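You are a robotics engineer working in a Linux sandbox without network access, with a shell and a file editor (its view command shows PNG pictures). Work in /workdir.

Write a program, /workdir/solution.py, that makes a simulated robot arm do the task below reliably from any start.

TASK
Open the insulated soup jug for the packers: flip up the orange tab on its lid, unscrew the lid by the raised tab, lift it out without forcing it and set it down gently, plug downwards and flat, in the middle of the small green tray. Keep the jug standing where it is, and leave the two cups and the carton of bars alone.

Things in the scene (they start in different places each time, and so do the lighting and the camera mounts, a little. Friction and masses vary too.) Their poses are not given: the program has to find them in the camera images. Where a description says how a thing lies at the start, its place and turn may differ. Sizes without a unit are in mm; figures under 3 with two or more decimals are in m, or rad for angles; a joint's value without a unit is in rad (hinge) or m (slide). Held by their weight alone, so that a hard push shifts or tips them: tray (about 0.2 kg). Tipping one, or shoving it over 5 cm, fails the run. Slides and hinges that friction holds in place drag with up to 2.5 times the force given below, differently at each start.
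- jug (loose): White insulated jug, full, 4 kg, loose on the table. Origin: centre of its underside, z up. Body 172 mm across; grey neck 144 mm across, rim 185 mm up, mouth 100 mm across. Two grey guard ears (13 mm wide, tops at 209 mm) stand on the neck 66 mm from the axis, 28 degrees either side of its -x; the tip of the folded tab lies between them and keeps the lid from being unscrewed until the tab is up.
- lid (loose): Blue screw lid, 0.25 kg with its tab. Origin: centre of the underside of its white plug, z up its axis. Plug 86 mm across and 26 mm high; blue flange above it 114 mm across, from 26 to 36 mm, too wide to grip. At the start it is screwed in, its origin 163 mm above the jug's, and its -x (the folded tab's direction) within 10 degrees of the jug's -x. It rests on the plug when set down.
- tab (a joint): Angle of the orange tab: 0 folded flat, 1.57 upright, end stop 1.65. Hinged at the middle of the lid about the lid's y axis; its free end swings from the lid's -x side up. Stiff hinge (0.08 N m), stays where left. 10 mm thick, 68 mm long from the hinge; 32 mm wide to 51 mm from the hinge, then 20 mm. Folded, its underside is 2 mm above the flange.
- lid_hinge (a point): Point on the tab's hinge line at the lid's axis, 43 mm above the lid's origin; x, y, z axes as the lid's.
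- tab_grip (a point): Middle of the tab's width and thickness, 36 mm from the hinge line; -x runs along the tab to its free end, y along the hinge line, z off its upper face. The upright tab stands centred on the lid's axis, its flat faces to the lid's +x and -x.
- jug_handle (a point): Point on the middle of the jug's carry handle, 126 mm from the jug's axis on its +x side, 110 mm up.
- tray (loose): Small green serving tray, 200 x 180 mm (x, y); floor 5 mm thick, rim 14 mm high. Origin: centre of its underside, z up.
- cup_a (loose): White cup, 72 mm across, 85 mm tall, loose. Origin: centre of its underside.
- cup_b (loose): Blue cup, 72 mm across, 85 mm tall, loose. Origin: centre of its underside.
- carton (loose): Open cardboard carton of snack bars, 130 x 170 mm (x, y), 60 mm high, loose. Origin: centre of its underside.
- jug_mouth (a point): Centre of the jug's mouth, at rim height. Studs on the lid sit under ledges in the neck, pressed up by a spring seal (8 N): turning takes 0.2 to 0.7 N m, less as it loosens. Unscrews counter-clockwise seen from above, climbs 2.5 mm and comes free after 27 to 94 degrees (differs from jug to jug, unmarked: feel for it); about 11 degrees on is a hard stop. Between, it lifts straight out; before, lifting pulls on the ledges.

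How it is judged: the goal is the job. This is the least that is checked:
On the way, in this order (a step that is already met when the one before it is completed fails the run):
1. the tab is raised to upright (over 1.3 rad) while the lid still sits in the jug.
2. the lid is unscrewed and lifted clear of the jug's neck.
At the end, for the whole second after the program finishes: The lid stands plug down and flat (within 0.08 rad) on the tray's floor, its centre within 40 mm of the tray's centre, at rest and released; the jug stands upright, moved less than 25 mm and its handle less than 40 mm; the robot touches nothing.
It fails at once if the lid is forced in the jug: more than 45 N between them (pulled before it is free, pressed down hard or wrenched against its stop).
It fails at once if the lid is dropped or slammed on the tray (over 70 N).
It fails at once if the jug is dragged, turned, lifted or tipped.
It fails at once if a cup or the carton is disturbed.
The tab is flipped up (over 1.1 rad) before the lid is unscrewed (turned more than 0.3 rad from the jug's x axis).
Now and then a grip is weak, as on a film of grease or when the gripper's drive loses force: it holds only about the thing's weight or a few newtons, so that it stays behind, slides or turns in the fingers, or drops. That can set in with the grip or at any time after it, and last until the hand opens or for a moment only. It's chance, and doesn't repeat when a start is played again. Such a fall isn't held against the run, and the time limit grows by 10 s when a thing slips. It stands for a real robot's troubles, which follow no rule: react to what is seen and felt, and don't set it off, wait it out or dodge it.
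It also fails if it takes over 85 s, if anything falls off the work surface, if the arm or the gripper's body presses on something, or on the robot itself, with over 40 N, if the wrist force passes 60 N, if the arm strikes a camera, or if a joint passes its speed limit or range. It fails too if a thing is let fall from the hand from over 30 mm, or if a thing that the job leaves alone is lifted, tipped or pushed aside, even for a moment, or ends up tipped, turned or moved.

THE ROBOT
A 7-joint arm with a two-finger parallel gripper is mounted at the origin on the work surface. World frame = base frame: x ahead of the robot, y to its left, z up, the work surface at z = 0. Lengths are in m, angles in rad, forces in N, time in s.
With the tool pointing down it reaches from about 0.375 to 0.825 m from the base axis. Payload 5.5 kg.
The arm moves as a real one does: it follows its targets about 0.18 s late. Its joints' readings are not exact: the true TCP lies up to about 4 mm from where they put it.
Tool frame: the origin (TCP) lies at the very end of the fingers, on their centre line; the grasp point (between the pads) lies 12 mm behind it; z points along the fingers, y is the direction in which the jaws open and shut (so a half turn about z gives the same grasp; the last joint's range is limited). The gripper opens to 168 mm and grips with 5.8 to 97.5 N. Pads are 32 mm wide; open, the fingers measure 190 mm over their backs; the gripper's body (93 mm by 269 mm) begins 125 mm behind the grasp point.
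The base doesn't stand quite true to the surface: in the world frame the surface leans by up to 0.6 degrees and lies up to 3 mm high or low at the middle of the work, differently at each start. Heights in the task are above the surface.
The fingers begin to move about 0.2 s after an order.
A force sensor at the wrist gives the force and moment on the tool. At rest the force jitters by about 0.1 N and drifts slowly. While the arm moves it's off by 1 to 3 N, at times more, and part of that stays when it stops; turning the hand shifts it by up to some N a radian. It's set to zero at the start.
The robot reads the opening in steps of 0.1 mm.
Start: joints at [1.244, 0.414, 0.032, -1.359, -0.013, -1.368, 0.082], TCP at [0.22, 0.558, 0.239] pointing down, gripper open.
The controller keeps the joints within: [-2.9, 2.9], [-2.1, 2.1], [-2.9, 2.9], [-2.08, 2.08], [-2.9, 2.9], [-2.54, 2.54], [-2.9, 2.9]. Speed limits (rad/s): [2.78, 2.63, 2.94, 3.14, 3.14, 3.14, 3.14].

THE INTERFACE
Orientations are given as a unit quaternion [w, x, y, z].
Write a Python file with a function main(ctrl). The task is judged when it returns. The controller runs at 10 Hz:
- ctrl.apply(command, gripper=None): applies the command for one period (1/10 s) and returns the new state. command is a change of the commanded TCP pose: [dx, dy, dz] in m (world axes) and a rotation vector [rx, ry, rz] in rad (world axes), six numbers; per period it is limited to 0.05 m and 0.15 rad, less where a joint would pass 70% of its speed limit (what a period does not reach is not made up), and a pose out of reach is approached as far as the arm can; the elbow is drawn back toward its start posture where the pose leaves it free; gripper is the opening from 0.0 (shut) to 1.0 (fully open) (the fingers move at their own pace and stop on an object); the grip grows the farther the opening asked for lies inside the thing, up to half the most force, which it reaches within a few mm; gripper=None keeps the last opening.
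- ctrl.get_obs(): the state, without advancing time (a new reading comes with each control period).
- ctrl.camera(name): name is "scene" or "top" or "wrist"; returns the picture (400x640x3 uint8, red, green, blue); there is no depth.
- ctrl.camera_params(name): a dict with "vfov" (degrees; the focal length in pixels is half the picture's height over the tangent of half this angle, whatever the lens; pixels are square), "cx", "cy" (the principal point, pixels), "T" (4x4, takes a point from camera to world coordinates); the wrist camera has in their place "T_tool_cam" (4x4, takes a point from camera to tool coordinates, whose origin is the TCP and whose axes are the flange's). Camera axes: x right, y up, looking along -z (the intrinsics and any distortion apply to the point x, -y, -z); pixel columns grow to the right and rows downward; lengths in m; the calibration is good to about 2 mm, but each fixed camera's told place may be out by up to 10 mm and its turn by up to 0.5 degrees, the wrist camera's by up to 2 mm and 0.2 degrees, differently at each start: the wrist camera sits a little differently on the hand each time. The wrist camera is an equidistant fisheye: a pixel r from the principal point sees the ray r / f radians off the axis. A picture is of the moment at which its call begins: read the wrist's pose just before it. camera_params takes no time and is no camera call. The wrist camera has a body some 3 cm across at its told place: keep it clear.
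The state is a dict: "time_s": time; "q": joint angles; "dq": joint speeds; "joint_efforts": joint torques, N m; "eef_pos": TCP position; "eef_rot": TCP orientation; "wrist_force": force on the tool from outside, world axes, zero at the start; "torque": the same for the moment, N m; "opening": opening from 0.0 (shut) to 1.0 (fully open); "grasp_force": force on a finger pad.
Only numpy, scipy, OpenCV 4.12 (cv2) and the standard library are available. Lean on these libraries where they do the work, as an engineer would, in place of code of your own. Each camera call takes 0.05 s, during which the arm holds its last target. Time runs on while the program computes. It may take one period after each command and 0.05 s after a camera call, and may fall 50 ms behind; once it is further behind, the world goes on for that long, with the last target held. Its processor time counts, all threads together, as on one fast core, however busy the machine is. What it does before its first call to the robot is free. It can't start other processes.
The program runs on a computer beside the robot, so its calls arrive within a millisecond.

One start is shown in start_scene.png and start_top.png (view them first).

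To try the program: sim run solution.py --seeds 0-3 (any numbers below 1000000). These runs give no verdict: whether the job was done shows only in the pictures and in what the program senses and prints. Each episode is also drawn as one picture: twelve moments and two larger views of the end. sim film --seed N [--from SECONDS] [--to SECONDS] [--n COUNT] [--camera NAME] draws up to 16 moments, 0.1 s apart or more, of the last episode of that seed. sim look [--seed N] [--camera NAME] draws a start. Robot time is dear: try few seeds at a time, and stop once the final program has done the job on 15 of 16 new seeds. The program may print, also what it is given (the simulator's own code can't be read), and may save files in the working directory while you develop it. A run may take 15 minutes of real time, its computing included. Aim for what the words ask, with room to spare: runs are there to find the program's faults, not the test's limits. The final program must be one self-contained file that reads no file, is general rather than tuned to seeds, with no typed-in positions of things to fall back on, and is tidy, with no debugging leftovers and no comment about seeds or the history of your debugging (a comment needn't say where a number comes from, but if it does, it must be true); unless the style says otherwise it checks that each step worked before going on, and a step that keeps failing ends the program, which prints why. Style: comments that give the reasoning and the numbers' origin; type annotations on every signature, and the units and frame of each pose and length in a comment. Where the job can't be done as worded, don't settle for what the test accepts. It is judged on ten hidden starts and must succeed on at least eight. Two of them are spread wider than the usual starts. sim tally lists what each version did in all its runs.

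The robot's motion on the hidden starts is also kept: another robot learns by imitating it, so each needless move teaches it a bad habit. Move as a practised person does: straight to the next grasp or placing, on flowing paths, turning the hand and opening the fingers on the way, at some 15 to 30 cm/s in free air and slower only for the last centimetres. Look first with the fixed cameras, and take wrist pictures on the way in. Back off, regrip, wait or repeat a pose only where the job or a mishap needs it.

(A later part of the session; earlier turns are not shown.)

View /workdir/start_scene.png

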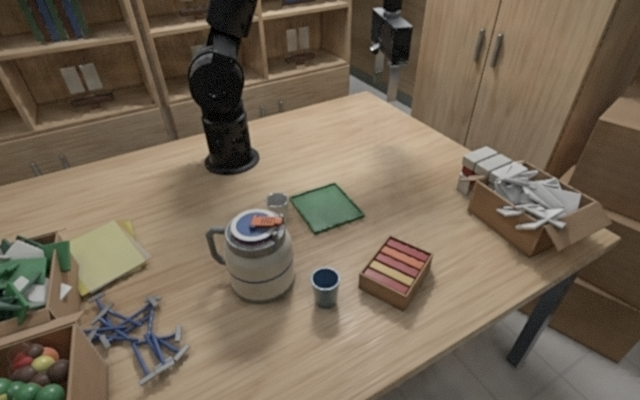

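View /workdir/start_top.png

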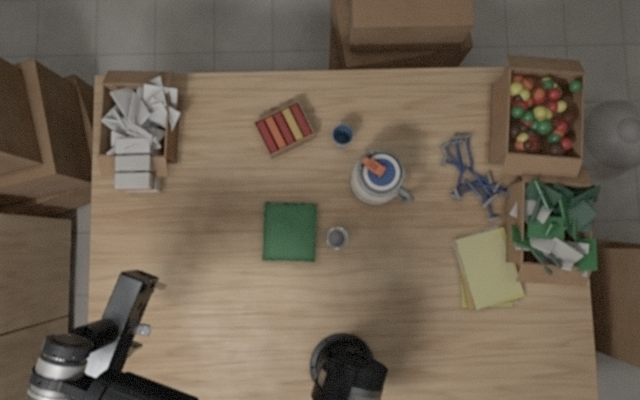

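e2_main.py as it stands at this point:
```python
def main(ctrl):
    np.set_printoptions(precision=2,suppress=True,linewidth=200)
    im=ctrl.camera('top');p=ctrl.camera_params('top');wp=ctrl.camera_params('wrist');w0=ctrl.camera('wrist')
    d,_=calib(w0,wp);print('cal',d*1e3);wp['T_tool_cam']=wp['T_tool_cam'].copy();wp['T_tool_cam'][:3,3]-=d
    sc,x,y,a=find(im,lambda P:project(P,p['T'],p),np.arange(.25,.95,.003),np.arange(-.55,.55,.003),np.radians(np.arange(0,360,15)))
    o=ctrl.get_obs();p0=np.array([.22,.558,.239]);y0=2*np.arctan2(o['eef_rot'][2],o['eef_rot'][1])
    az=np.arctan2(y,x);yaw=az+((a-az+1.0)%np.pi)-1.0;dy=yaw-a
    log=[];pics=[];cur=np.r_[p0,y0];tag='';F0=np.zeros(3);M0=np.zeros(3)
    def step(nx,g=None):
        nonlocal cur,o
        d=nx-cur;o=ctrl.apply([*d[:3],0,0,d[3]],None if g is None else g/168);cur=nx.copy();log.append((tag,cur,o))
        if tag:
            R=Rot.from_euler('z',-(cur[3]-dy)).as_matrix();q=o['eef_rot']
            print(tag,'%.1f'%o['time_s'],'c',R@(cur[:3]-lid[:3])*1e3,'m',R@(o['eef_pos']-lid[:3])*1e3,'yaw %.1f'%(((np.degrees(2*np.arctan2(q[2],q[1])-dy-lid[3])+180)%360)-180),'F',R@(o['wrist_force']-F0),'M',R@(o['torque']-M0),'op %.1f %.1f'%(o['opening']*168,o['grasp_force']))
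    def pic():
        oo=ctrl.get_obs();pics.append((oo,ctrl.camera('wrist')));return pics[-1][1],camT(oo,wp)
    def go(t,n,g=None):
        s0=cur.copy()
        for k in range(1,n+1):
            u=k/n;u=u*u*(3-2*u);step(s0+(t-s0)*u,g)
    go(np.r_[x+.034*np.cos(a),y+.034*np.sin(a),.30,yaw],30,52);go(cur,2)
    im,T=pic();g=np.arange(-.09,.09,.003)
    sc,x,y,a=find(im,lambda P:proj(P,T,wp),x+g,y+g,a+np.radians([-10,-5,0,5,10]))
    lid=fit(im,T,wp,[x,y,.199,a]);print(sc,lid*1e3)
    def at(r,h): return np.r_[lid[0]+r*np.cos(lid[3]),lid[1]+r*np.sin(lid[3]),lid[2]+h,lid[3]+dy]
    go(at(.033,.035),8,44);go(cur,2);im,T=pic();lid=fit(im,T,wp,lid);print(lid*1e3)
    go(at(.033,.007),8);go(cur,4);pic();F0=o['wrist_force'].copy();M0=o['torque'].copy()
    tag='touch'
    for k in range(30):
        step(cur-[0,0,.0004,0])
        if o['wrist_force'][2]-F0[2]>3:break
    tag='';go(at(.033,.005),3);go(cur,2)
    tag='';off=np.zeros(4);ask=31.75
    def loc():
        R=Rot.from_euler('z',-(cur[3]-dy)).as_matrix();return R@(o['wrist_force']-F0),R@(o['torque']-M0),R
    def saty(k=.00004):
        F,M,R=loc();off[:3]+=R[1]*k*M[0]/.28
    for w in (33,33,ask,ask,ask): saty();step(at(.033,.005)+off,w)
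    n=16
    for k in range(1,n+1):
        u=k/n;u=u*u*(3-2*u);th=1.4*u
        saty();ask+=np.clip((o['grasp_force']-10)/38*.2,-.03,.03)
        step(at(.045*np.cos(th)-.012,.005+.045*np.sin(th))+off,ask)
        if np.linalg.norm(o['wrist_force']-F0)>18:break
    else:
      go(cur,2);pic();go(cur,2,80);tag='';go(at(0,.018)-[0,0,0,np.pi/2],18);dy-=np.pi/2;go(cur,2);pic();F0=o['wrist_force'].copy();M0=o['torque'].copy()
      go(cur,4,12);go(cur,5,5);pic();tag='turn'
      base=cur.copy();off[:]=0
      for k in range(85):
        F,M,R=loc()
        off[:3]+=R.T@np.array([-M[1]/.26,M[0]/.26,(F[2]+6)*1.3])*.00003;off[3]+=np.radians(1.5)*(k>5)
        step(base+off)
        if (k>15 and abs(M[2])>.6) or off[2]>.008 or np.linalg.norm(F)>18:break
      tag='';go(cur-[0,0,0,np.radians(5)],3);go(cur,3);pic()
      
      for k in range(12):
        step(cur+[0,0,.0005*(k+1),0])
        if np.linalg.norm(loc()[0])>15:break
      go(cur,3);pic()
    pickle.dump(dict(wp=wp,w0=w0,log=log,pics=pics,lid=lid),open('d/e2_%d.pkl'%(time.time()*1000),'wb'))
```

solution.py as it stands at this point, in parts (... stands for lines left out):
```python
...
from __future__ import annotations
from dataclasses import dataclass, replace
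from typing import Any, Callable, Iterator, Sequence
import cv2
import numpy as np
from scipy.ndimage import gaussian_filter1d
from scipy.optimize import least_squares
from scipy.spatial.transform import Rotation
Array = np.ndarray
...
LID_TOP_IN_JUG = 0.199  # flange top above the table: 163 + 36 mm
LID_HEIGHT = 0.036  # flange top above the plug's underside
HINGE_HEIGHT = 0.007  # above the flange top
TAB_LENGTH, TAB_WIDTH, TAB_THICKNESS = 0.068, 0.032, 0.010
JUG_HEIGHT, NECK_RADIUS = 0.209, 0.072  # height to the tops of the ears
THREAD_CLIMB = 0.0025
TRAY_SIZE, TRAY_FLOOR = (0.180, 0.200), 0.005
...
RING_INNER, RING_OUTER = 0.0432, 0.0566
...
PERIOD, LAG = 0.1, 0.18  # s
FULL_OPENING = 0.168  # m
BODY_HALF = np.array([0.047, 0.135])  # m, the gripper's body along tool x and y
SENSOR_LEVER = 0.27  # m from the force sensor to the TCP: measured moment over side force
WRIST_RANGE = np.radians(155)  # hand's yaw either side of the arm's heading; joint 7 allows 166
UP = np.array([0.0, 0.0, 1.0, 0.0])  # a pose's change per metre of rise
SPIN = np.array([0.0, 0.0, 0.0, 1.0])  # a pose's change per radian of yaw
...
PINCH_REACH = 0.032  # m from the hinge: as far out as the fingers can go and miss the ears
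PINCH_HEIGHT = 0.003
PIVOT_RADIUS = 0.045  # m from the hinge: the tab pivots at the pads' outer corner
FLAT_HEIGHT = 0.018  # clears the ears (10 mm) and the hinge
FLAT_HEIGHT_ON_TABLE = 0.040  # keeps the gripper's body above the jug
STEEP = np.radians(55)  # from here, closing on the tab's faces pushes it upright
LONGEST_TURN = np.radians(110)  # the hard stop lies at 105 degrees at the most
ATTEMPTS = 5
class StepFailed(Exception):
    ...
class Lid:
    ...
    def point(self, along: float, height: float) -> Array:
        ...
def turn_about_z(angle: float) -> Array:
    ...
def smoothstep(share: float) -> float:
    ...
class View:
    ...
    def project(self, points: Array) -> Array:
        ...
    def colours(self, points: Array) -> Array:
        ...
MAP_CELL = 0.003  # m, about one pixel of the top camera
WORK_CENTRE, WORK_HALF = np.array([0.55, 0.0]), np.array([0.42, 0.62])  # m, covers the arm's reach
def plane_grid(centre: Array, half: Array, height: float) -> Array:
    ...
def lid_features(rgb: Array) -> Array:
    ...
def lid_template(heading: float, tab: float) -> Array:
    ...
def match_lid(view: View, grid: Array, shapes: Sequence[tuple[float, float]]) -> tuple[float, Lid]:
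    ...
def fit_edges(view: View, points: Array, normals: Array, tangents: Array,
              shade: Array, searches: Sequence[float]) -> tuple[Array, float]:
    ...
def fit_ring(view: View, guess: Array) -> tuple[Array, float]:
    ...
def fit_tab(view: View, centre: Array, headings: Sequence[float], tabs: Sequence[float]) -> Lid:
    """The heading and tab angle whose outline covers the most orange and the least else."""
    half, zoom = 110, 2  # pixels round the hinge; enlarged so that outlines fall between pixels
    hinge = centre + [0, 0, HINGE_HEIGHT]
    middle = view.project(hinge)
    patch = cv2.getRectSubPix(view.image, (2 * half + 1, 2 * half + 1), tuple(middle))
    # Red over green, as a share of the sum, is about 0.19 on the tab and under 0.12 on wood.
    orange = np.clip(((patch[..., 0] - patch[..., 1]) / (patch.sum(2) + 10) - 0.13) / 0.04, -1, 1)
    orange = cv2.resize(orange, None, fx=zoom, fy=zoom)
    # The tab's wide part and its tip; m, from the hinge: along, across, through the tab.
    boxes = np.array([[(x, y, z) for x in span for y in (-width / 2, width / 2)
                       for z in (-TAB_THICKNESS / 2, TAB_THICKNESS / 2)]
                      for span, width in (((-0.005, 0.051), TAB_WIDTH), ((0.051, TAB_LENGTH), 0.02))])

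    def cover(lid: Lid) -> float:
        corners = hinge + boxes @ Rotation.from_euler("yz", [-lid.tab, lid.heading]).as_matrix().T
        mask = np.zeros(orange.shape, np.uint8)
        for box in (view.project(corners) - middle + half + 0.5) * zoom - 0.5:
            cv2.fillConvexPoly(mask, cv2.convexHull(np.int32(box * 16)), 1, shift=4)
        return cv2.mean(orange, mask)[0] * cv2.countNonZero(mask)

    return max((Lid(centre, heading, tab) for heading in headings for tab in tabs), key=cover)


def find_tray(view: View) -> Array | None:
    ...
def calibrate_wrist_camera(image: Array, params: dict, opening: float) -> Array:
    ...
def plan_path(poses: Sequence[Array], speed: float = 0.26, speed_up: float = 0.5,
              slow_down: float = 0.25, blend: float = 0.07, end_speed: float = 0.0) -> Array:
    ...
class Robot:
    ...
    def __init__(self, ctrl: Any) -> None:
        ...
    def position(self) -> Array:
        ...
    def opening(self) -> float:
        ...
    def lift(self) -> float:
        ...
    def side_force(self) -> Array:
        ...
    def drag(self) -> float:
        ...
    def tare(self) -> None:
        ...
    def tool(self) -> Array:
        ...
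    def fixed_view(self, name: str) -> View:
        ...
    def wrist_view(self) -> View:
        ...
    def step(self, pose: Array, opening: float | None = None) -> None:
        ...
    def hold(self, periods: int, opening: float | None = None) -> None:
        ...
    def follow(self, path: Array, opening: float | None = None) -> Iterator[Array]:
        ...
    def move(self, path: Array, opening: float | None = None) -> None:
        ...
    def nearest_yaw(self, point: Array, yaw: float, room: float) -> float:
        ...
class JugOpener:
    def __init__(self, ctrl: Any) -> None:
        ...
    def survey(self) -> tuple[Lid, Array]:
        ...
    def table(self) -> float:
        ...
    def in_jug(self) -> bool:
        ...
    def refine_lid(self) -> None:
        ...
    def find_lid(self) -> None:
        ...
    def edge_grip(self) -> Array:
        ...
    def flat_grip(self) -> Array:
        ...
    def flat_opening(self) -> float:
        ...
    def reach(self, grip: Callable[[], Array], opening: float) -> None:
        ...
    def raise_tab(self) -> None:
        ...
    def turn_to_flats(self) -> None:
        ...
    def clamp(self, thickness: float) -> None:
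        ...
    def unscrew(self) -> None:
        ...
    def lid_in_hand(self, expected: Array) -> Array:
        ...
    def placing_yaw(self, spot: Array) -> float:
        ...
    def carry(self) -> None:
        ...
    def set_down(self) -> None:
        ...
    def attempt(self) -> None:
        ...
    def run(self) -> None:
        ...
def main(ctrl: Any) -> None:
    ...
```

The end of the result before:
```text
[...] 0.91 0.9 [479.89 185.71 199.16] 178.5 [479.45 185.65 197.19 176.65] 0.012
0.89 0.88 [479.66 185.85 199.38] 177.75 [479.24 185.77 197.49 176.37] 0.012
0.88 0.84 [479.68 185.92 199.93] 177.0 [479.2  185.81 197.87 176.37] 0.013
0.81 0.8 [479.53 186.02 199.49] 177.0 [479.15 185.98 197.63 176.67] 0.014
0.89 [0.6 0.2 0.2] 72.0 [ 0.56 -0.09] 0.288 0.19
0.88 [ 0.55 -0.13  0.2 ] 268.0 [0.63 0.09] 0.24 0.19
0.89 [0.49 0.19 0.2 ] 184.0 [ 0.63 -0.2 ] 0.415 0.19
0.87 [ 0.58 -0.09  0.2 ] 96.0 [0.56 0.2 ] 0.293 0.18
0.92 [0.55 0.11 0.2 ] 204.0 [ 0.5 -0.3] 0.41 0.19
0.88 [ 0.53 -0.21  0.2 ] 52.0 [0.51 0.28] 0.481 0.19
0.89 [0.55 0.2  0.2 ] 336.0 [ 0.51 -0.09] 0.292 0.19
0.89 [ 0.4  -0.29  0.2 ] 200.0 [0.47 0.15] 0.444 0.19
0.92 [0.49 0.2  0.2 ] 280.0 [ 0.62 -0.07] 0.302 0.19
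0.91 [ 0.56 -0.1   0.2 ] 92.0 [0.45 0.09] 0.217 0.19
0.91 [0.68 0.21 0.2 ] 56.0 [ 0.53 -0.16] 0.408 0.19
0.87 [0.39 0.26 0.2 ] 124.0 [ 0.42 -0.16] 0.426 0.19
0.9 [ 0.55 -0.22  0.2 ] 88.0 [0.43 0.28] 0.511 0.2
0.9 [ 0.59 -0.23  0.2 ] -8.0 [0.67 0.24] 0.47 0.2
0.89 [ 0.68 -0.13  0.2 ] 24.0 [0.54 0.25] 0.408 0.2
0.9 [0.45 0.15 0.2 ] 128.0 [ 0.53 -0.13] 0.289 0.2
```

```bash
cd /workdir; cp solution.py s_try.py; for v in "0.10) / 0.08" "0.08) / 0.10" "0.12) / 0.08"; do for z in 2 4; do sed "s|0.13) / 0.04|$v|; s|half, zoom = 110, 2|half, zoom = 110, $z|" solution.py > s_try.py; python3 - <<'E'
from s_try import *
import pickle,glob,time,lib
E=[];t=time.time()
for f in sorted(glob.glob('d/e1*'))+sorted(glob.glob('d/e2*'))[-2:]:
    D=pickle.load(open(f,'rb'));wp=D['wp']
    x,y,a=D['est'] if 'est' in D else D['lid'][[0,1,3]]
    for o,im in D['pics'][:5 if 'est' in D else 2]:
        v=View(np.float32(im),lib.camT(o,wp),wp,True)
        sc,l=match_lid(v,plane_grid(np.array([x,y]),np.full(2,.1),.199),[(a,0)]);c,sh=fit_ring(v,l.centre)
        l=fit_tab(v,c,a+np.radians(np.arange(-12,12.1,.5)),[0]);E.append(np.degrees(l.heading-lib.fit(im,v.placement,wp,[*c,l.heading])[3]))
print(np.round(E,1),(time.time()-t)/len(E))
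E
done; done
```

```text
[-0.7 -0.8 -0.8 -0.4 -0.3 -0.   0.5  0.1  0.2 -0.3  1.6  1.4  1.1  0.6
 -0.2  0.3  0.5  1.2  1. ] 0.024470166156166477
[-0.7 -0.8 -0.8 -0.4 -0.3 -0.   0.5  0.1  0.2  0.2  1.6  1.4  1.1  0.6
  0.3  0.3  0.5  1.2  1. ] 0.0358383153614245
[-1.2 -0.8 -0.8 -0.4 -0.3 -0.   0.5  0.1  0.2 -0.3  1.6  1.4  1.1  0.6
 -0.2  0.3  0.5  1.2  0.5] 0.024618186448749742
[-1.2 -0.8 -0.8 -0.4 -0.3  0.5  0.5  0.1  0.2  0.2  1.6  1.4  0.6  0.6
 -0.2  0.3  0.5  1.2  1. ] 0.036344277231316814
[-0.7 -0.8 -0.3 -0.4 -0.3 -0.   0.5  0.1  0.2  0.2  1.6  1.4  1.1  0.6
 -0.2  0.3  0.5  1.2  1. ] 0.02511018200924522
[-0.7 -0.8 -0.8 -0.4 -0.3 -0.   0.5  0.1  0.2  0.2  1.6  1.4  1.1  0.6
  0.3  0.3  0.5  1.2  1. ] 0.0355568057612369
```

```bash
cd /workdir; sed -i 's|0.13) / 0.04|0.10) / 0.08|; s|is about 0.19 on the tab and under 0.12 on wood.|is about 0.19 on the tab and 0 or less on the lid.|' solution.py
cat > wrap.py <<'E'

# ---- dev wrapper
import pickle as _pk, sys as _sys, time as _time
_main = main
FAULT = None
class _Spy:
    def __init__(s, c): s.c=c; s.log=[]; s.pics=[]; s.job=None; s.t0={}; s.ended=False
    def __getattr__(s, n): return getattr(s.c, n)
    def where(s):
        f=_sys._getframe(2); n=''
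        while f:
            o=f.f_locals.get('self')
            if type(o).__name__=='JugOpener':
                s.job=o
                if not n: n=f.f_code.co_name
            f=f.f_back
        return n
    def apply(s, cmd, g=None):
        w=s.where(); r=s.job.robot
        s.t0[w]=s.t0.get(w,0)+1
        if FAULT: g=FAULT(s,w,s.t0[w],g)
        o=s.c.apply(cmd,g)
        s.log.append((w,r.target+np.r_[cmd[:3],cmd[5]],o,r.zero_force,r.zero_torque,s.job.lid.centre,s.job.lid.heading,s.job.lid.tab,g)); return o
    def camera(s, n):
        w=s.where(); o=s.c.get_obs(); im=s.c.camera(n); s.pics.append((w,im,n,o)); return im
def main(ctrl):
    s=_Spy(ctrl)
    try: _main(s)
    finally:
        j=s.job; print('jug',j.jug.round(4),'surv',j.surveyed.round(4),'tray',j.tray.round(4))
        for n in ('top','scene'): s.pics.append(('end',ctrl.camera(n),n,None))
        _pk.dump(dict(log=s.log,pics=s.pics,mount=j.robot.wrist_mount,wp=j.robot.wrist_params,jug=j.jug,spot=j.tray+(j.jug-j.surveyed)[:2]),open('d/r_%d.pkl'%(_time.time()*1000),'wb'))
E
cat > tr.py <<'E'
import pickle,glob,sys,numpy as np,cv2
from scipy.spatial.transform import Rotation as Rot
np.set_printoptions(precision=1,suppress=True,linewidth=200,floatmode='fixed')
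D=pickle.load(open(sorted(glob.glob('d/r_*'))[int(sys.argv[1])],'rb'))
for w,c,o,F0,M0,lc,lh,tab,g in D['log']:
    if len(sys.argv)>2 and w not in sys.argv[2:]: continue
    R=Rot.from_euler('z',-lh).as_matrix();q=o['eef_rot'];M=o['torque']-M0
    print(w[:6],'%.2f'%o['time_s'],R@(c[:3]-lc)*1e3,R@(o['eef_pos']-lc)*1e3,'y%.1f'%(((np.degrees(2*np.arctan2(q[2],q[1])-lh)+90)%180)-90),'S',(R@np.array([-M[1],M[0],0])/.27)[:2],'Fz %.1f T %.2f'%((o['wrist_force']-F0)[2],-M[2]),'op %.1f %.1f'%(o['opening']*168,o['grasp_force']))
I=[p[1] for p in D['pics']]
while len(I)%3: I.append(I[0]*0)
cv2.imwrite('d/m.png',np.vstack([np.hstack(I[i:i+3]) for i in range(0,len(I),3)])[...,::-1])
E
cat solution.py wrap.py > dev.py; sim run dev.py --seeds 0; python3 tr.py -1
```

```text
seed 0: ran (17.52 s, 0.17 s of it while the program computed)
  peaks (forces smoothed over 0.04 s; joint_speed as a share of its limit): {'wrist_N': 33.17, 'joint_speed': 0.42}
  printed:
    done: the lid stands on the tray
    jug [0.5867 0.1861 0.2019] surv [0.595 0.193 0.199] tray [ 0.5471 -0.0839]
seed 0 drawn, picture: /workdir/pics/film_11_0.png
1 run
reach 0.37 [263.3 449.7  39.4] [263.4 452.1  39.0] y-7.5 S [0.0 0.0] Fz -0.1 T -0.00 op 168.0 0.0
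reach 0.47 [262.9 442.7  40.6] [263.7 451.9  39.3] y-7.4 S [-0.1  0.3] Fz -0.4 T -0.01 op 168.0 0.0
reach 0.57 [262.0 431.0  42.6] [264.7 448.5  40.5] y-7.2 S [0.2 0.4] Fz -1.3 T 0.00 op 154.5 0.0
reach 0.67 [260.5 414.6  45.4] [264.3 440.3  42.8] y-7.0 S [0.0 0.5] Fz -0.1 T -0.00 op 133.6 0.0
reach 0.77 [257.8 393.5  49.0] [263.1 426.0  46.3] y-6.9 S [0.0 0.3] Fz 1.0 T -0.00 op 111.8 0.0
reach 0.87 [253.8 369.3  53.1] [261.0 407.3  50.0] y-6.7 S [0.0 0.3] Fz -0.6 T 0.00 op 89.8 0.0
reach 0.97 [248.8 345.1  57.3] [258.0 385.6  53.7] y-6.4 S [0.1 0.2] Fz -0.9 T -0.01 op 68.6 0.0
reach 1.07 [242.7 321.0  61.4] [253.8 361.9  57.5] y-6.1 S [0.0 0.1] Fz -0.0 T -0.00 op 62.8 0.0
reach 1.17 [235.7 297.1  65.6] [248.4 337.7  61.6] y-5.8 S [0.1 0.1] Fz -0.6 T -0.00 op 62.2 0.0
reach 1.27 [227.7 273.4  69.8] [242.0 313.5  65.7] y-5.5 S [0.0 0.0] Fz -0.1 T -0.00 op 62.0 0.0
reach 1.37 [218.6 250.0  73.9] [234.7 289.7  69.9] y-5.1 S [0.1 0.0] Fz -0.8 T -0.01 op 62.0 0.0
reach 1.47 [208.6 226.9  78.1] [226.3 266.0  74.1] y-4.8 S [0.0 0.0] Fz -0.2 T -0.00 op 62.0 0.0
reach 1.57 [197.6 204.1  82.2] [216.9 242.7  78.2] y-4.4 S [0.1 0.1] Fz -0.1 T -0.01 op 62.0 0.0
reach 1.67 [185.7 181.8  86.4] [206.6 219.7  82.4] y-4.0 S [0.1 0.1] Fz -0.1 T -0.01 op 62.0 0.0
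reach 1.77 [172.8 159.9  90.5] [195.3 197.0  86.6] y-3.7 S [0.0 0.0] Fz -0.9 T -0.01 op 62.0 0.0
reach 1.87 [159.0 138.4  94.7] [183.0 174.8  90.7] y-3.3 S [0.1 0.0] Fz -0.1 T -0.00 op 62.0 0.0
reach 1.97 [144.2 117.5  98.9] [169.8 152.9  94.9] y-3.0 S [0.1 0.0] Fz -0.3 T -0.01 op 62.0 0.0
reach 2.07 [128.6  97.1 103.0] [155.5 131.5  99.1] y-2.6 S [-0.0  0.1] Fz -0.6 T -0.00 op 62.0 0.0
reach 2.17 [112.2  77.4 107.2] [140.2 110.5 103.3] y-2.3 S [0.1 0.0] Fz -0.5 T -0.00 op 62.0 0.0
reach 2.27 [ 95.7  59.1 111.1] [123.9  90.1 107.5] y-2.0 S [0.0 0.1] Fz 0.6 T -0.01 op 62.0 0.0
reach 2.37 [ 79.5  42.6 114.7] [106.9  70.7 111.6] y-1.8 S [-0.1 -0.0] Fz -0.6 T 0.00 op 62.0 0.0
reach 2.47 [ 63.8  27.5 115.1] [ 90.1  52.7 115.3] y-1.5 S [-0.1 -0.1] Fz 0.4 T -0.00 op 62.0 0.0
reach 2.57 [ 49.3  14.5 109.9] [ 74.4  36.6 117.4] y-1.2 S [-0.1 -0.1] Fz 1.1 T -0.01 op 62.0 0.0
reach 2.67 [38.8  5.5 97.9] [ 58.7  22.9 116.0] y-0.9 S [-0.1 -0.3] Fz -0.3 T 0.00 op 62.0 0.0
reach 2.77 [33.6  1.3 82.6] [ 46.6  11.0 110.6] y-0.7 S [-0.4 -0.4] Fz 1.0 T 0.00 op 62.0 0.0
reach 2.87 [32.1  0.1 67.6] [38.8  3.9 97.1] y-0.4 S [-0.4 -0.3] Fz 0.9 T 0.00 op 62.0 0.0
reach 3.02 [36.7 -2.2 52.1] [41.6 -2.3 71.4] y2.9 S [0.3 0.4] Fz -1.1 T -0.01 op 62.0 0.0
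reach 3.12 [34.6 -1.2 41.0] [39.7 -3.1 60.8] y2.4 S [0.6 0.3] Fz -1.0 T -0.01 op 62.0 0.0
reach 3.22 [33.4 -0.7 31.1] [35.8 -2.7 49.1] y1.5 S [0.3 0.3] Fz -0.6 T -0.00 op 48.8 0.0
reach 3.37 [33.0 -0.5 22.9] [32.7 -1.7 35.7] y0.6 S [-0.2  0.1] Fz -0.8 T -0.00 op 42.3 0.0
reach 3.47 [32.5 -0.3 15.8] [33.1 -1.8 29.7] y0.4 S [0.1 0.1] Fz -0.1 T 0.00 op 42.1 0.0
reach 3.57 [32.3 -0.1 10.2] [33.2 -1.3 23.2] y0.3 S [0.1 0.1] Fz -0.2 T -0.00 op 42.1 0.0
reach 3.67 [32.2 -0.1  6.2] [32.8 -0.7 16.5] y0.1 S [0.0 0.1] Fz -0.6 T -0.01 op 42.1 0.0
reach 3.77 [32.1 -0.0  3.8] [32.4 -0.3 10.8] y0.1 S [0.0 0.0] Fz -0.5 T -0.01 op 42.1 0.0
reach 3.87 [32.0 -0.0  3.0] [32.1 -0.0  6.9] y-0.0 S [0.1 0.1] Fz -0.8 T -0.01 op 42.1 0.0
raise_ 3.97 [32.0 -0.0  3.0] [32.1  0.3  4.9] y-0.1 S [-0.0  0.0] Fz -0.7 T -0.00 op 42.1 0.0
raise_ 4.07 [32.0 -0.0  3.0] [33.5  1.2  3.9] y0.0 S [0.2 0.2] Fz 0.1 T -0.01 op 42.1 0.0
raise_ 4.17 [32.0 -0.0  3.0] [33.8  1.1  3.3] y0.1 S [ 0.4 -1.4] Fz -0.1 T -0.02 op 33.7 1.1
raise_ 4.27 [32.0 -0.0  3.0] [33.5  0.3  3.0] y0.1 S [ 2.6 -0.7] Fz 2.0 T -0.03 op 32.0 5.9
raise_ 4.37 [32.0 -0.0  3.9] [33.2  0.2  2.7] y0.0 S [1.8 0.8] Fz 4.3 T 0.02 op 32.0 11.1
raise_ 4.47 [31.9  0.0  6.6] [33.0 -0.1  2.5] y-0.0 S [0.6 1.9] Fz 4.4 T 0.06 op 32.0 11.1
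raise_ 4.57 [31.4  0.1 10.6] [32.9 -0.5  2.9] y-0.0 S [1.7 1.2] Fz 2.1 T 0.05 op 32.0 11.9
raise_ 4.67 [30.2  0.1 15.6] [32.1  0.3  4.6] y0.0 S [ 4.5 -5.3] Fz -12.1 T -0.15 op 32.0 12.0
raise_ 4.77 [28.1 -0.1 21.2] [30.8  0.7  8.8] y0.0 S [ 2.7 -3.9] Fz -10.6 T -0.15 op 32.0 11.3
raise_ 4.87 [25.0 -0.2 27.0] [29.1  0.7 14.5] y-0.1 S [ 1.7 -3.0] Fz -9.8 T -0.13 op 32.0 10.0
raise_ 4.97 [21.0 -0.4 32.5] [26.6  0.6 21.4] y-0.1 S [-0.3 -0.2] Fz -7.9 T -0.04 op 32.0 7.7
raise_ 5.07 [16.1 -0.4 37.3] [23.3  0.4 27.9] y-0.1 S [-0.8  1.4] Fz -8.4 T -0.03 op 31.9 6.4
raise_ 5.17 [10.8 -0.3 41.2] [19.3  0.2 33.6] y-0.0 S [-0.2  2.9] Fz -7.7 T -0.03 op 31.9 5.5
raise_ 5.27 [ 5.5 -0.2 44.0] [14.9 -0.2 38.7] y0.0 S [-1.2  3.4] Fz -8.9 T -0.04 op 31.9 4.8
raise_ 5.37 [ 0.7 -0.1 45.9] [11.1 -1.3 43.5] y0.1 S [0.5 3.6] Fz -6.0 T -0.04 op 31.9 2.9
raise_ 5.47 [-3.2  0.1 46.9] [ 7.2 -2.1 46.8] y0.1 S [-0.1 -0.3] Fz 0.1 T -0.00 op 31.7 0.0
raise_ 5.57 [-5.8  0.1 47.4] [ 2.4 -1.3 48.0] y0.2 S [-0.2 -0.1] Fz 0.0 T -0.01 op 31.7 0.0
raise_ 5.67 [-6.7  0.1 47.6] [-2.2 -0.8 48.3] y0.1 S [-0.2 -0.1] Fz 0.1 T -0.01 op 31.6 0.0
turn_t 5.77 [-6.7  0.1 47.6] [-5.2 -0.8 48.4] y0.0 S [-0.3 -0.1] Fz -0.4 T 0.00 op 31.6 0.0
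turn_t 5.87 [-6.7  0.1 47.6] [-6.4 -0.7 48.3] y0.0 S [-0.1 -0.2] Fz -0.3 T 0.00 op 31.6 0.0
turn_t 5.97 [-6.7  0.1 47.3] [-7.1 -0.7 48.2] y-0.0 S [-0.3 -0.3] Fz -0.1 T 0.01 op 45.1 0.0
turn_t 6.07 [-6.5  0.1 46.4] [-7.0 -0.3 48.0] y-0.5 S [-0.1 -0.2] Fz -0.1 T -0.01 op 66.1 0.0
turn_t 6.17 [-6.2  0.1 45.1] [-7.0 -0.1 47.9] y-2.2 S [-0.0 -0.2] Fz -0.1 T -0.01 op 87.9 0.0
turn_t 6.27 [-5.7  0.1 43.1] [-8.6 -0.1 48.1] y-5.4 S [-0.2 -0.2] Fz -0.3 T -0.02 op 109.6 0.0
turn_t 6.37 [-5.2  0.0 40.6] [-9.8  0.9 47.4] y-10.2 S [-0.4 -0.0] Fz -0.1 T -0.02 op 117.0 0.0
turn_t 6.47 [-4.6  0.0 38.0] [-9.8  1.7 44.8] y-16.5 S [-0.2 -0.2] Fz -0.1 T -0.00 op 117.8 0.0
turn_t 6.57 [-4.0  0.0 35.4] [-9.7  2.4 41.6] y-23.7 S [-0.2 -0.2] Fz -0.9 T 0.01 op 118.0 0.0
turn_t 6.67 [-3.4  0.0 32.8] [-9.2  2.5 38.8] y-31.4 S [-0.1 -0.3] Fz -0.5 T 0.00 op 118.0 0.0
turn_t 6.77 [-2.8  0.0 30.2] [-8.5  2.5 36.2] y-39.2 S [-0.2 -0.3] Fz -0.8 T 0.01 op 118.0 0.0
turn_t 6.87 [-2.2  0.0 27.6] [-7.9  2.5 33.6] y-47.2 S [-0.1 -0.3] Fz 0.5 T 0.00 op 118.0 0.0
turn_t 6.97 [-1.6  0.0 24.9] [-7.3  2.5 31.0] y-55.1 S [-0.2 -0.3] Fz -0.3 T 0.01 op 118.0 0.0
turn_t 7.07 [-1.0  0.0 22.5] [-6.7  2.5 28.4] y-63.0 S [-0.2 -0.4] Fz 0.0 T 0.02 op 118.0 0.0
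turn_t 7.17 [-0.6  0.0 20.5] [-6.1  2.5 25.8] y-70.7 S [-0.2 -0.4] Fz 0.7 T 0.02 op 118.0 0.0
turn_t 7.27 [-0.3  0.0 19.1] [-5.7  2.5 23.5] y-77.4 S [-0.2 -0.4] Fz -0.5 T 0.03 op 118.0 0.0
turn_t 7.37 [-0.1  0.0 18.3] [-5.3  2.5 21.6] y-82.8 S [-0.3 -0.4] Fz -0.5 T 0.04 op 118.0 0.0
turn_t 7.47 [ 0.0  0.0 18.0] [-4.9  2.3 20.5] y-86.5 S [-0.3 -0.5] Fz -0.8 T 0.04 op 118.0 0.0
clamp 7.57 [ 0.0  0.0 18.0] [-4.5  1.8 20.3] y-88.7 S [-0.3 -0.3] Fz -0.6 T 0.03 op 118.0 0.0
clamp 7.67 [ 0.0  0.0 18.0] [-2.7  1.3 20.1] y-89.7 S [-0.3 -0.4] Fz -0.9 T 0.03 op 118.0 0.0
clamp 7.77 [ 0.0  0.0 18.0] [-0.1  0.9 19.4] y-89.9 S [ 0.1 -0.0] Fz 0.5 T -0.01 op 104.5 0.0
clamp 7.87 [ 0.0  0.0 18.0] [ 1.2  0.7 18.1] y-89.9 S [7.0 0.9] Fz 4.3 T 0.00 op 83.6 4.0
clamp 7.97 [ 0.0  0.0 18.0] [ 4.6  0.5 18.0] y-89.9 S [11.3  0.1] Fz 10.4 T -0.02 op 61.9 5.2
clamp 8.07 [ 0.0  0.0 18.0] [ 2.9  0.1 18.1] y-89.9 S [4.1 0.2] Fz 3.3 T 0.02 op 39.8 2.1
clamp 8.17 [ 0.0  0.0 18.0] [ 1.7  0.2 17.7] y-90.0 S [3.8 0.3] Fz 3.3 T 0.03 op 17.9 2.0
clamp 8.27 [ 0.0  0.0 18.0] [ 0.4  0.1 17.6] y-90.0 S [ 2.2 -2.3] Fz -0.6 T -0.00 op 9.9 48.2
unscre 8.37 [ 0.1 -0.1 18.0] [ 0.3  0.1 17.8] y-89.9 S [ 3.3 -2.4] Fz -5.7 T 0.04 op 9.9 48.2
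unscre 8.47 [ 0.2 -0.1 17.9] [-0.1  0.3 17.8] y-88.4 S [ 0.6 -0.4] Fz -5.0 T 0.25 op 9.9 48.3
unscre 8.57 [ 0.2 -0.2 17.8] [-0.4  0.6 17.8] y-86.0 S [-0.1  0.1] Fz -5.6 T 0.27 op 9.9 48.3
unscre 8.67 [ 0.2 -0.2 17.7] [-0.5  0.9 17.8] y-83.3 S [-0.5  1.0] Fz -4.7 T 0.25 op 9.9 48.3
unscre 8.77 [ 0.2 -0.1 17.6] [-0.5  0.7 17.8] y-80.3 S [-0.5  0.3] Fz -3.0 T 0.18 op 9.9 48.2
unscre 8.87 [ 0.1 -0.1 17.6] [-0.5  0.4 17.9] y-77.3 S [-0.8 -0.1] Fz -0.4 T 0.12 op 9.9 48.2
unscre 8.97 [ 0.1 -0.1 17.6] [-0.5  0.1 18.2] y-74.4 S [-0.7 -0.2] Fz 2.4 T 0.09 op 9.9 48.2
unscre 9.07 [ 0.1 -0.1 17.9] [-0.4  0.1 18.3] y-71.4 S [-0.5 -0.2] Fz 2.7 T 0.07 op 9.9 48.2
unscre 9.17 [ 0.1 -0.1 18.3] [-0.3  0.1 18.5] y-69.1 S [-0.4 -0.3] Fz 2.5 T 0.05 op 9.9 48.2
unscre 9.27 [ 0.1 -0.1 18.7] [-0.3 -0.1 18.8] y-67.1 S [-0.6 -0.1] Fz 2.4 T 0.05 op 9.9 48.2
unscre 9.37 [ 0.1 -0.1 19.1] [-0.2 -0.2 19.1] y-65.3 S [-0.9 -0.2] Fz 1.0 T 0.04 op 9.9 48.2
unscre 9.47 [ 0.0 -0.1 19.5] [ 0.0 -0.2 19.3] y-63.5 S [-1.1 -0.1] Fz 0.8 T 0.04 op 9.9 48.2
unscre 9.57 [ 0.0 -0.1 19.9] [ 0.3 -0.3 19.6] y-61.8 S [-1.2 -0.1] Fz -0.3 T 0.04 op 9.9 48.2
unscre 9.67 [-0.0 -0.1 20.3] [ 0.5 -0.4 19.9] y-60.1 S [-1.5 -0.1] Fz -1.6 T 0.04 op 9.9 48.2
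unscre 9.77 [-0.1 -0.1 20.7] [ 0.7 -0.6 20.3] y-59.0 S [-1.2  0.8] Fz -2.2 T -0.01 op 9.9 48.2
unscre 9.87 [-0.1 -0.1 21.1] [ 0.9 -0.8 20.7] y-58.2 S [-0.7  1.4] Fz -2.8 T -0.04 op 9.9 48.2
unscre 9.97 [-0.1 -0.1 21.5] [ 1.0 -0.9 21.1] y-57.5 S [-0.6  1.8] Fz -2.5 T -0.02 op 9.9 48.2
unscre 10.07 [-0.2 -0.0 21.8] [ 0.9 -0.8 21.6] y-56.8 S [0.2 0.7] Fz -2.8 T -0.04 op 9.9 48.3
carry 10.17 [-0.2 -0.0 22.6] [ 0.7 -0.7 22.1] y-56.3 S [0.2 0.1] Fz -2.4 T -0.01 op 9.9 48.3
carry 10.27 [-0.2 -0.0 24.7] [ 0.3 -0.3 22.6] y-56.0 S [ 0.1 -0.0] Fz -2.7 T -0.02 op 9.9 48.2
carry 10.37 [-0.2 -0.0 28.2] [-0.6  0.7 23.1] y-55.9 S [ 0.2 -0.0] Fz -2.4 T -0.03 op 9.9 48.3
carry 10.47 [-0.2 -0.0 33.2] [-1.2  1.6 24.8] y-55.8 S [ 0.8 -0.4] Fz -3.5 T -0.01 op 9.8 48.4
carry 10.57 [-0.2 -0.0 39.7] [-0.8  1.1 29.4] y-55.8 S [0.1 0.0] Fz -2.7 T -0.02 op 9.8 48.4
carry 10.67 [-0.2 -0.0 47.5] [-0.3  0.4 35.6] y-55.8 S [0.1 0.0] Fz -1.9 T -0.02 op 9.8 48.4
carry 10.82 [-0.2 -0.0 56.8] [ 0.2 -0.2 45.5] y-55.7 S [ 0.2 -0.1] Fz -2.2 T -0.01 op 9.8 48.4
carry 10.92 [-0.2 -0.1 67.5] [-0.1  0.2 51.9] y-55.7 S [0.0 0.1] Fz -3.4 T -0.01 op 9.8 48.4
carry 11.02 [-2.4 -0.9 79.4] [-0.2  0.1 60.8] y-55.7 S [0.2 0.1] Fz -2.9 T -0.02 op 9.8 48.4
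carry 11.12 [-9.1 -3.4 91.1] [-0.8 -0.5 71.7] y-55.8 S [0.4 0.2] Fz -3.0 T -0.02 op 9.8 48.4
carry 11.22 [-20.8  -7.6 100.0] [-4.4 -2.1 83.3] y-55.8 S [0.6 0.3] Fz -3.3 T -0.02 op 9.8 48.4
carry 11.32 [-36.1 -12.7 105.6] [-12.5  -5.4  93.5] y-55.7 S [0.5 0.2] Fz -1.8 T -0.02 op 9.8 48.4
carry 11.42 [-53.6 -18.0 108.3] [-24.3  -9.6 101.1] y-55.6 S [0.6 0.3] Fz -2.8 T -0.01 op 9.8 48.4
carry 11.52 [-72.8 -23.1 109.0] [-40.1 -15.2 106.3] y-55.5 S [0.3 0.3] Fz -3.1 T -0.01 op 9.8 48.4
carry 11.62 [-93.5 -27.8 109.0] [-58.1 -22.2 110.4] y-55.7 S [ 0.3 -0.3] Fz -1.4 T -0.02 op 9.8 48.4
carry 11.72 [-115.6  -31.9  109.0] [-78.5 -26.5 111.4] y-55.7 S [ 0.3 -0.0] Fz -1.8 T -0.01 op 9.8 48.4
carry 11.82 [-139.0  -35.4  109.0] [-100.3  -29.3  111.5] y-55.7 S [0.3 0.0] Fz -2.1 T -0.01 op 9.8 48.4
carry 11.92 [-163.8  -37.9  109.0] [-122.9  -32.7  111.5] y-55.6 S [ 0.3 -0.0] Fz -1.7 T -0.02 op 9.8 48.4
carry 12.02 [-188.7  -39.4  109.0] [-146.6  -35.9  111.6] y-55.6 S [ 0.2 -0.1] Fz -3.2 T -0.01 op 9.8 48.4
carry 12.12 [-213.5  -39.7  109.0] [-171.2  -38.1  111.7] y-55.6 S [ 0.1 -0.0] Fz -2.3 T -0.02 op 9.8 48.4
carry 12.22 [-237.7  -39.0  105.8] [-196.0  -39.3  111.6] y-55.6 S [0.0 0.0] Fz -1.5 T -0.01 op 9.8 48.4
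carry 12.32 [-259.2  -37.4   94.4] [-220.4  -39.8  110.0] y-55.6 S [-0.0  0.1] Fz -1.5 T -0.02 op 9.8 48.4
carry 12.42 [-273.1  -35.9   74.1] [-243.4  -39.5  103.8] y-55.6 S [-0.4  0.1] Fz -0.6 T -0.02 op 9.9 48.4
carry 12.52 [-278.3  -35.2   49.5] [-262.2  -38.5   90.3] y-55.7 S [-0.7  0.1] Fz -1.2 T -0.01 op 9.9 48.4
carry 12.62 [-278.8  -35.2   24.1] [-273.9  -37.2   71.3] y-55.8 S [-0.7  0.3] Fz -0.8 T -0.02 op 9.9 48.4
carry 12.72 [-278.8  -35.2   -1.2] [-278.6  -36.7   49.1] y-55.7 S [-0.4  0.2] Fz -2.1 T -0.02 op 9.9 48.4
carry 12.82 [-278.8  -35.2  -25.0] [-279.6  -36.6   24.4] y-55.6 S [0.0 0.2] Fz -2.7 T -0.01 op 9.8 48.4
carry 12.92 [-278.8  -35.2  -46.4] [-280.1  -36.5   -0.5] y-55.6 S [-0.0  0.1] Fz -3.3 T -0.01 op 9.8 48.4
carry 13.07 [-278.9  -35.2  -65.3] [-280.5  -35.2  -32.0] y-55.6 S [0.0 0.6] Fz -3.3 T -0.02 op 9.8 48.4
carry 13.17 [-279.0  -35.3  -81.8] [-280.2  -36.5  -47.2] y-55.6 S [0.1 0.0] Fz -1.4 T -0.02 op 9.8 48.4
carry 13.27 [-279.1  -35.3  -96.1] [-280.2  -37.0  -63.2] y-55.6 S [0.2 0.0] Fz -2.6 T -0.02 op 9.8 48.4
carry 13.37 [-279.1  -35.3 -107.9] [-280.8  -36.7  -78.8] y-55.6 S [0.1 0.1] Fz -3.2 T -0.01 op 9.8 48.4
carry 13.47 [-279.1  -35.3 -117.4] [-281.5  -36.7  -92.7] y-55.7 S [0.0 0.1] Fz -2.2 T -0.02 op 9.8 48.4
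carry 13.57 [-279.1  -35.3 -124.5] [-281.8  -36.6 -105.2] y-55.7 S [-0.1  0.1] Fz -3.0 T -0.02 op 9.8 48.4
carry 13.67 [-279.1  -35.3 -129.3] [-281.1  -35.8 -115.8] y-55.7 S [0.1 0.2] Fz -3.0 T -0.01 op 9.8 48.4
carry 13.77 [-279.1  -35.3 -131.6] [-279.9  -35.4 -123.4] y-55.6 S [0.1 0.1] Fz -2.7 T -0.01 op 9.8 48.4
set_do 13.87 [-279.1  -35.3 -132.8] [-279.3  -35.4 -128.0] y-55.6 S [0.2 0.2] Fz -2.5 T -0.02 op 9.8 48.4
set_do 13.97 [-279.1  -35.3 -134.0] [-279.1  -35.5 -130.4] y-55.6 S [0.1 0.2] Fz -2.2 T -0.02 op 9.8 48.4
set_do 14.07 [-279.1  -35.3 -135.2] [-278.9  -35.7 -131.8] y-55.6 S [0.1 0.1] Fz -2.2 T -0.02 op 9.8 48.4
set_do 14.17 [-279.1  -35.3 -136.4] [-278.7  -35.7 -133.2] y-55.5 S [0.1 0.1] Fz -2.0 T -0.01 op 9.8 48.4
set_do 14.27 [-279.1  -35.3 -137.6] [-278.6  -35.6 -134.6] y-55.5 S [0.1 0.1] Fz -2.2 T -0.01 op 9.8 48.4
set_do 14.37 [-279.1  -35.3 -138.8] [-278.5  -35.4 -136.0] y-55.5 S [0.1 0.1] Fz -2.3 T -0.02 op 9.8 48.4
set_do 14.47 [-279.1  -35.3 -140.0] [-278.4  -35.3 -137.4] y-55.5 S [0.0 0.1] Fz -2.1 T -0.01 op 9.8 48.4
set_do 14.57 [-279.1  -35.3 -141.2] [-278.4  -35.3 -138.6] y-55.6 S [0.0 0.1] Fz -2.1 T -0.02 op 9.8 48.4
set_do 14.67 [-279.1  -35.3 -142.4] [-278.3  -35.2 -139.9] y-55.6 S [0.1 0.1] Fz -2.4 T -0.02 op 9.8 48.4
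set_do 14.77 [-279.1  -35.3 -143.6] [-278.2  -35.2 -141.1] y-55.6 S [0.2 0.2] Fz -2.3 T -0.02 op 9.8 48.4
set_do 14.87 [-279.1  -35.3 -144.8] [-278.5  -35.3 -142.2] y-55.6 S [1.3 0.9] Fz 4.6 T 0.00 op 9.9 48.4
set_do 14.97 [-279.1  -35.3 -142.2] [-278.5  -35.3 -142.5] y-55.6 S [3.0 5.8] Fz 31.7 T -0.01 op 9.8 48.4
set_do 15.07 [-279.1  -35.3 -142.2] [-278.5  -35.4 -142.5] y-55.6 S [3.1 7.5] Fz 33.7 T -0.00 op 9.8 48.4
set_do 15.17 [-279.1  -35.3 -142.2] [-278.6  -35.4 -142.7] y-55.6 S [ 0.2 -0.1] Fz 1.4 T -0.02 op 23.4 0.0
set_do 15.27 [-279.1  -35.3 -140.1] [-278.7  -35.5 -142.7] y-55.6 S [0.0 0.1] Fz 0.7 T -0.02 op 41.0 0.0
set_do 15.37 [-279.1  -35.3 -133.8] [-278.9  -35.6 -142.6] y-55.6 S [ 0.1 -0.2] Fz -0.3 T -0.02 op 44.6 0.0
set_do 15.47 [-279.1  -35.3 -123.3] [-279.4  -32.9 -140.3] y-55.6 S [0.0 0.3] Fz -1.0 T -0.02 op 45.0 0.0
set_do 15.57 [-279.1  -35.3 -108.6] [-279.5  -32.5 -132.2] y-55.6 S [0.0 0.1] Fz -0.6 T -0.01 op 45.0 0.0
set_do 15.67 [-279.1  -35.3  -90.8] [-279.1  -34.2 -118.8] y-55.6 S [ 0.1 -0.0] Fz -0.7 T -0.01 op 45.0 0.0
set_do 15.77 [-279.1  -35.3  -76.1] [-278.8  -35.4 -102.6] y-55.6 S [0.0 0.1] Fz 0.4 T -0.01 op 45.0 0.0
set_do 15.87 [-279.1  -35.3  -65.6] [-278.6  -36.2  -86.5] y-55.6 S [0.1 0.1] Fz 0.5 T -0.02 op 45.0 0.0
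set_do 15.97 [-279.1  -35.3  -59.3] [-278.5  -36.5  -73.1] y-55.6 S [0.1 0.1] Fz 0.9 T -0.02 op 45.0 0.0
set_do 16.07 [-279.1  -35.3  -57.2] [-278.6  -36.4  -64.1] y-55.6 S [0.1 0.1] Fz 1.3 T -0.01 op 45.0 0.0
```

View /workdir/d/m.png

View /workdir/pics/film_11_0.png

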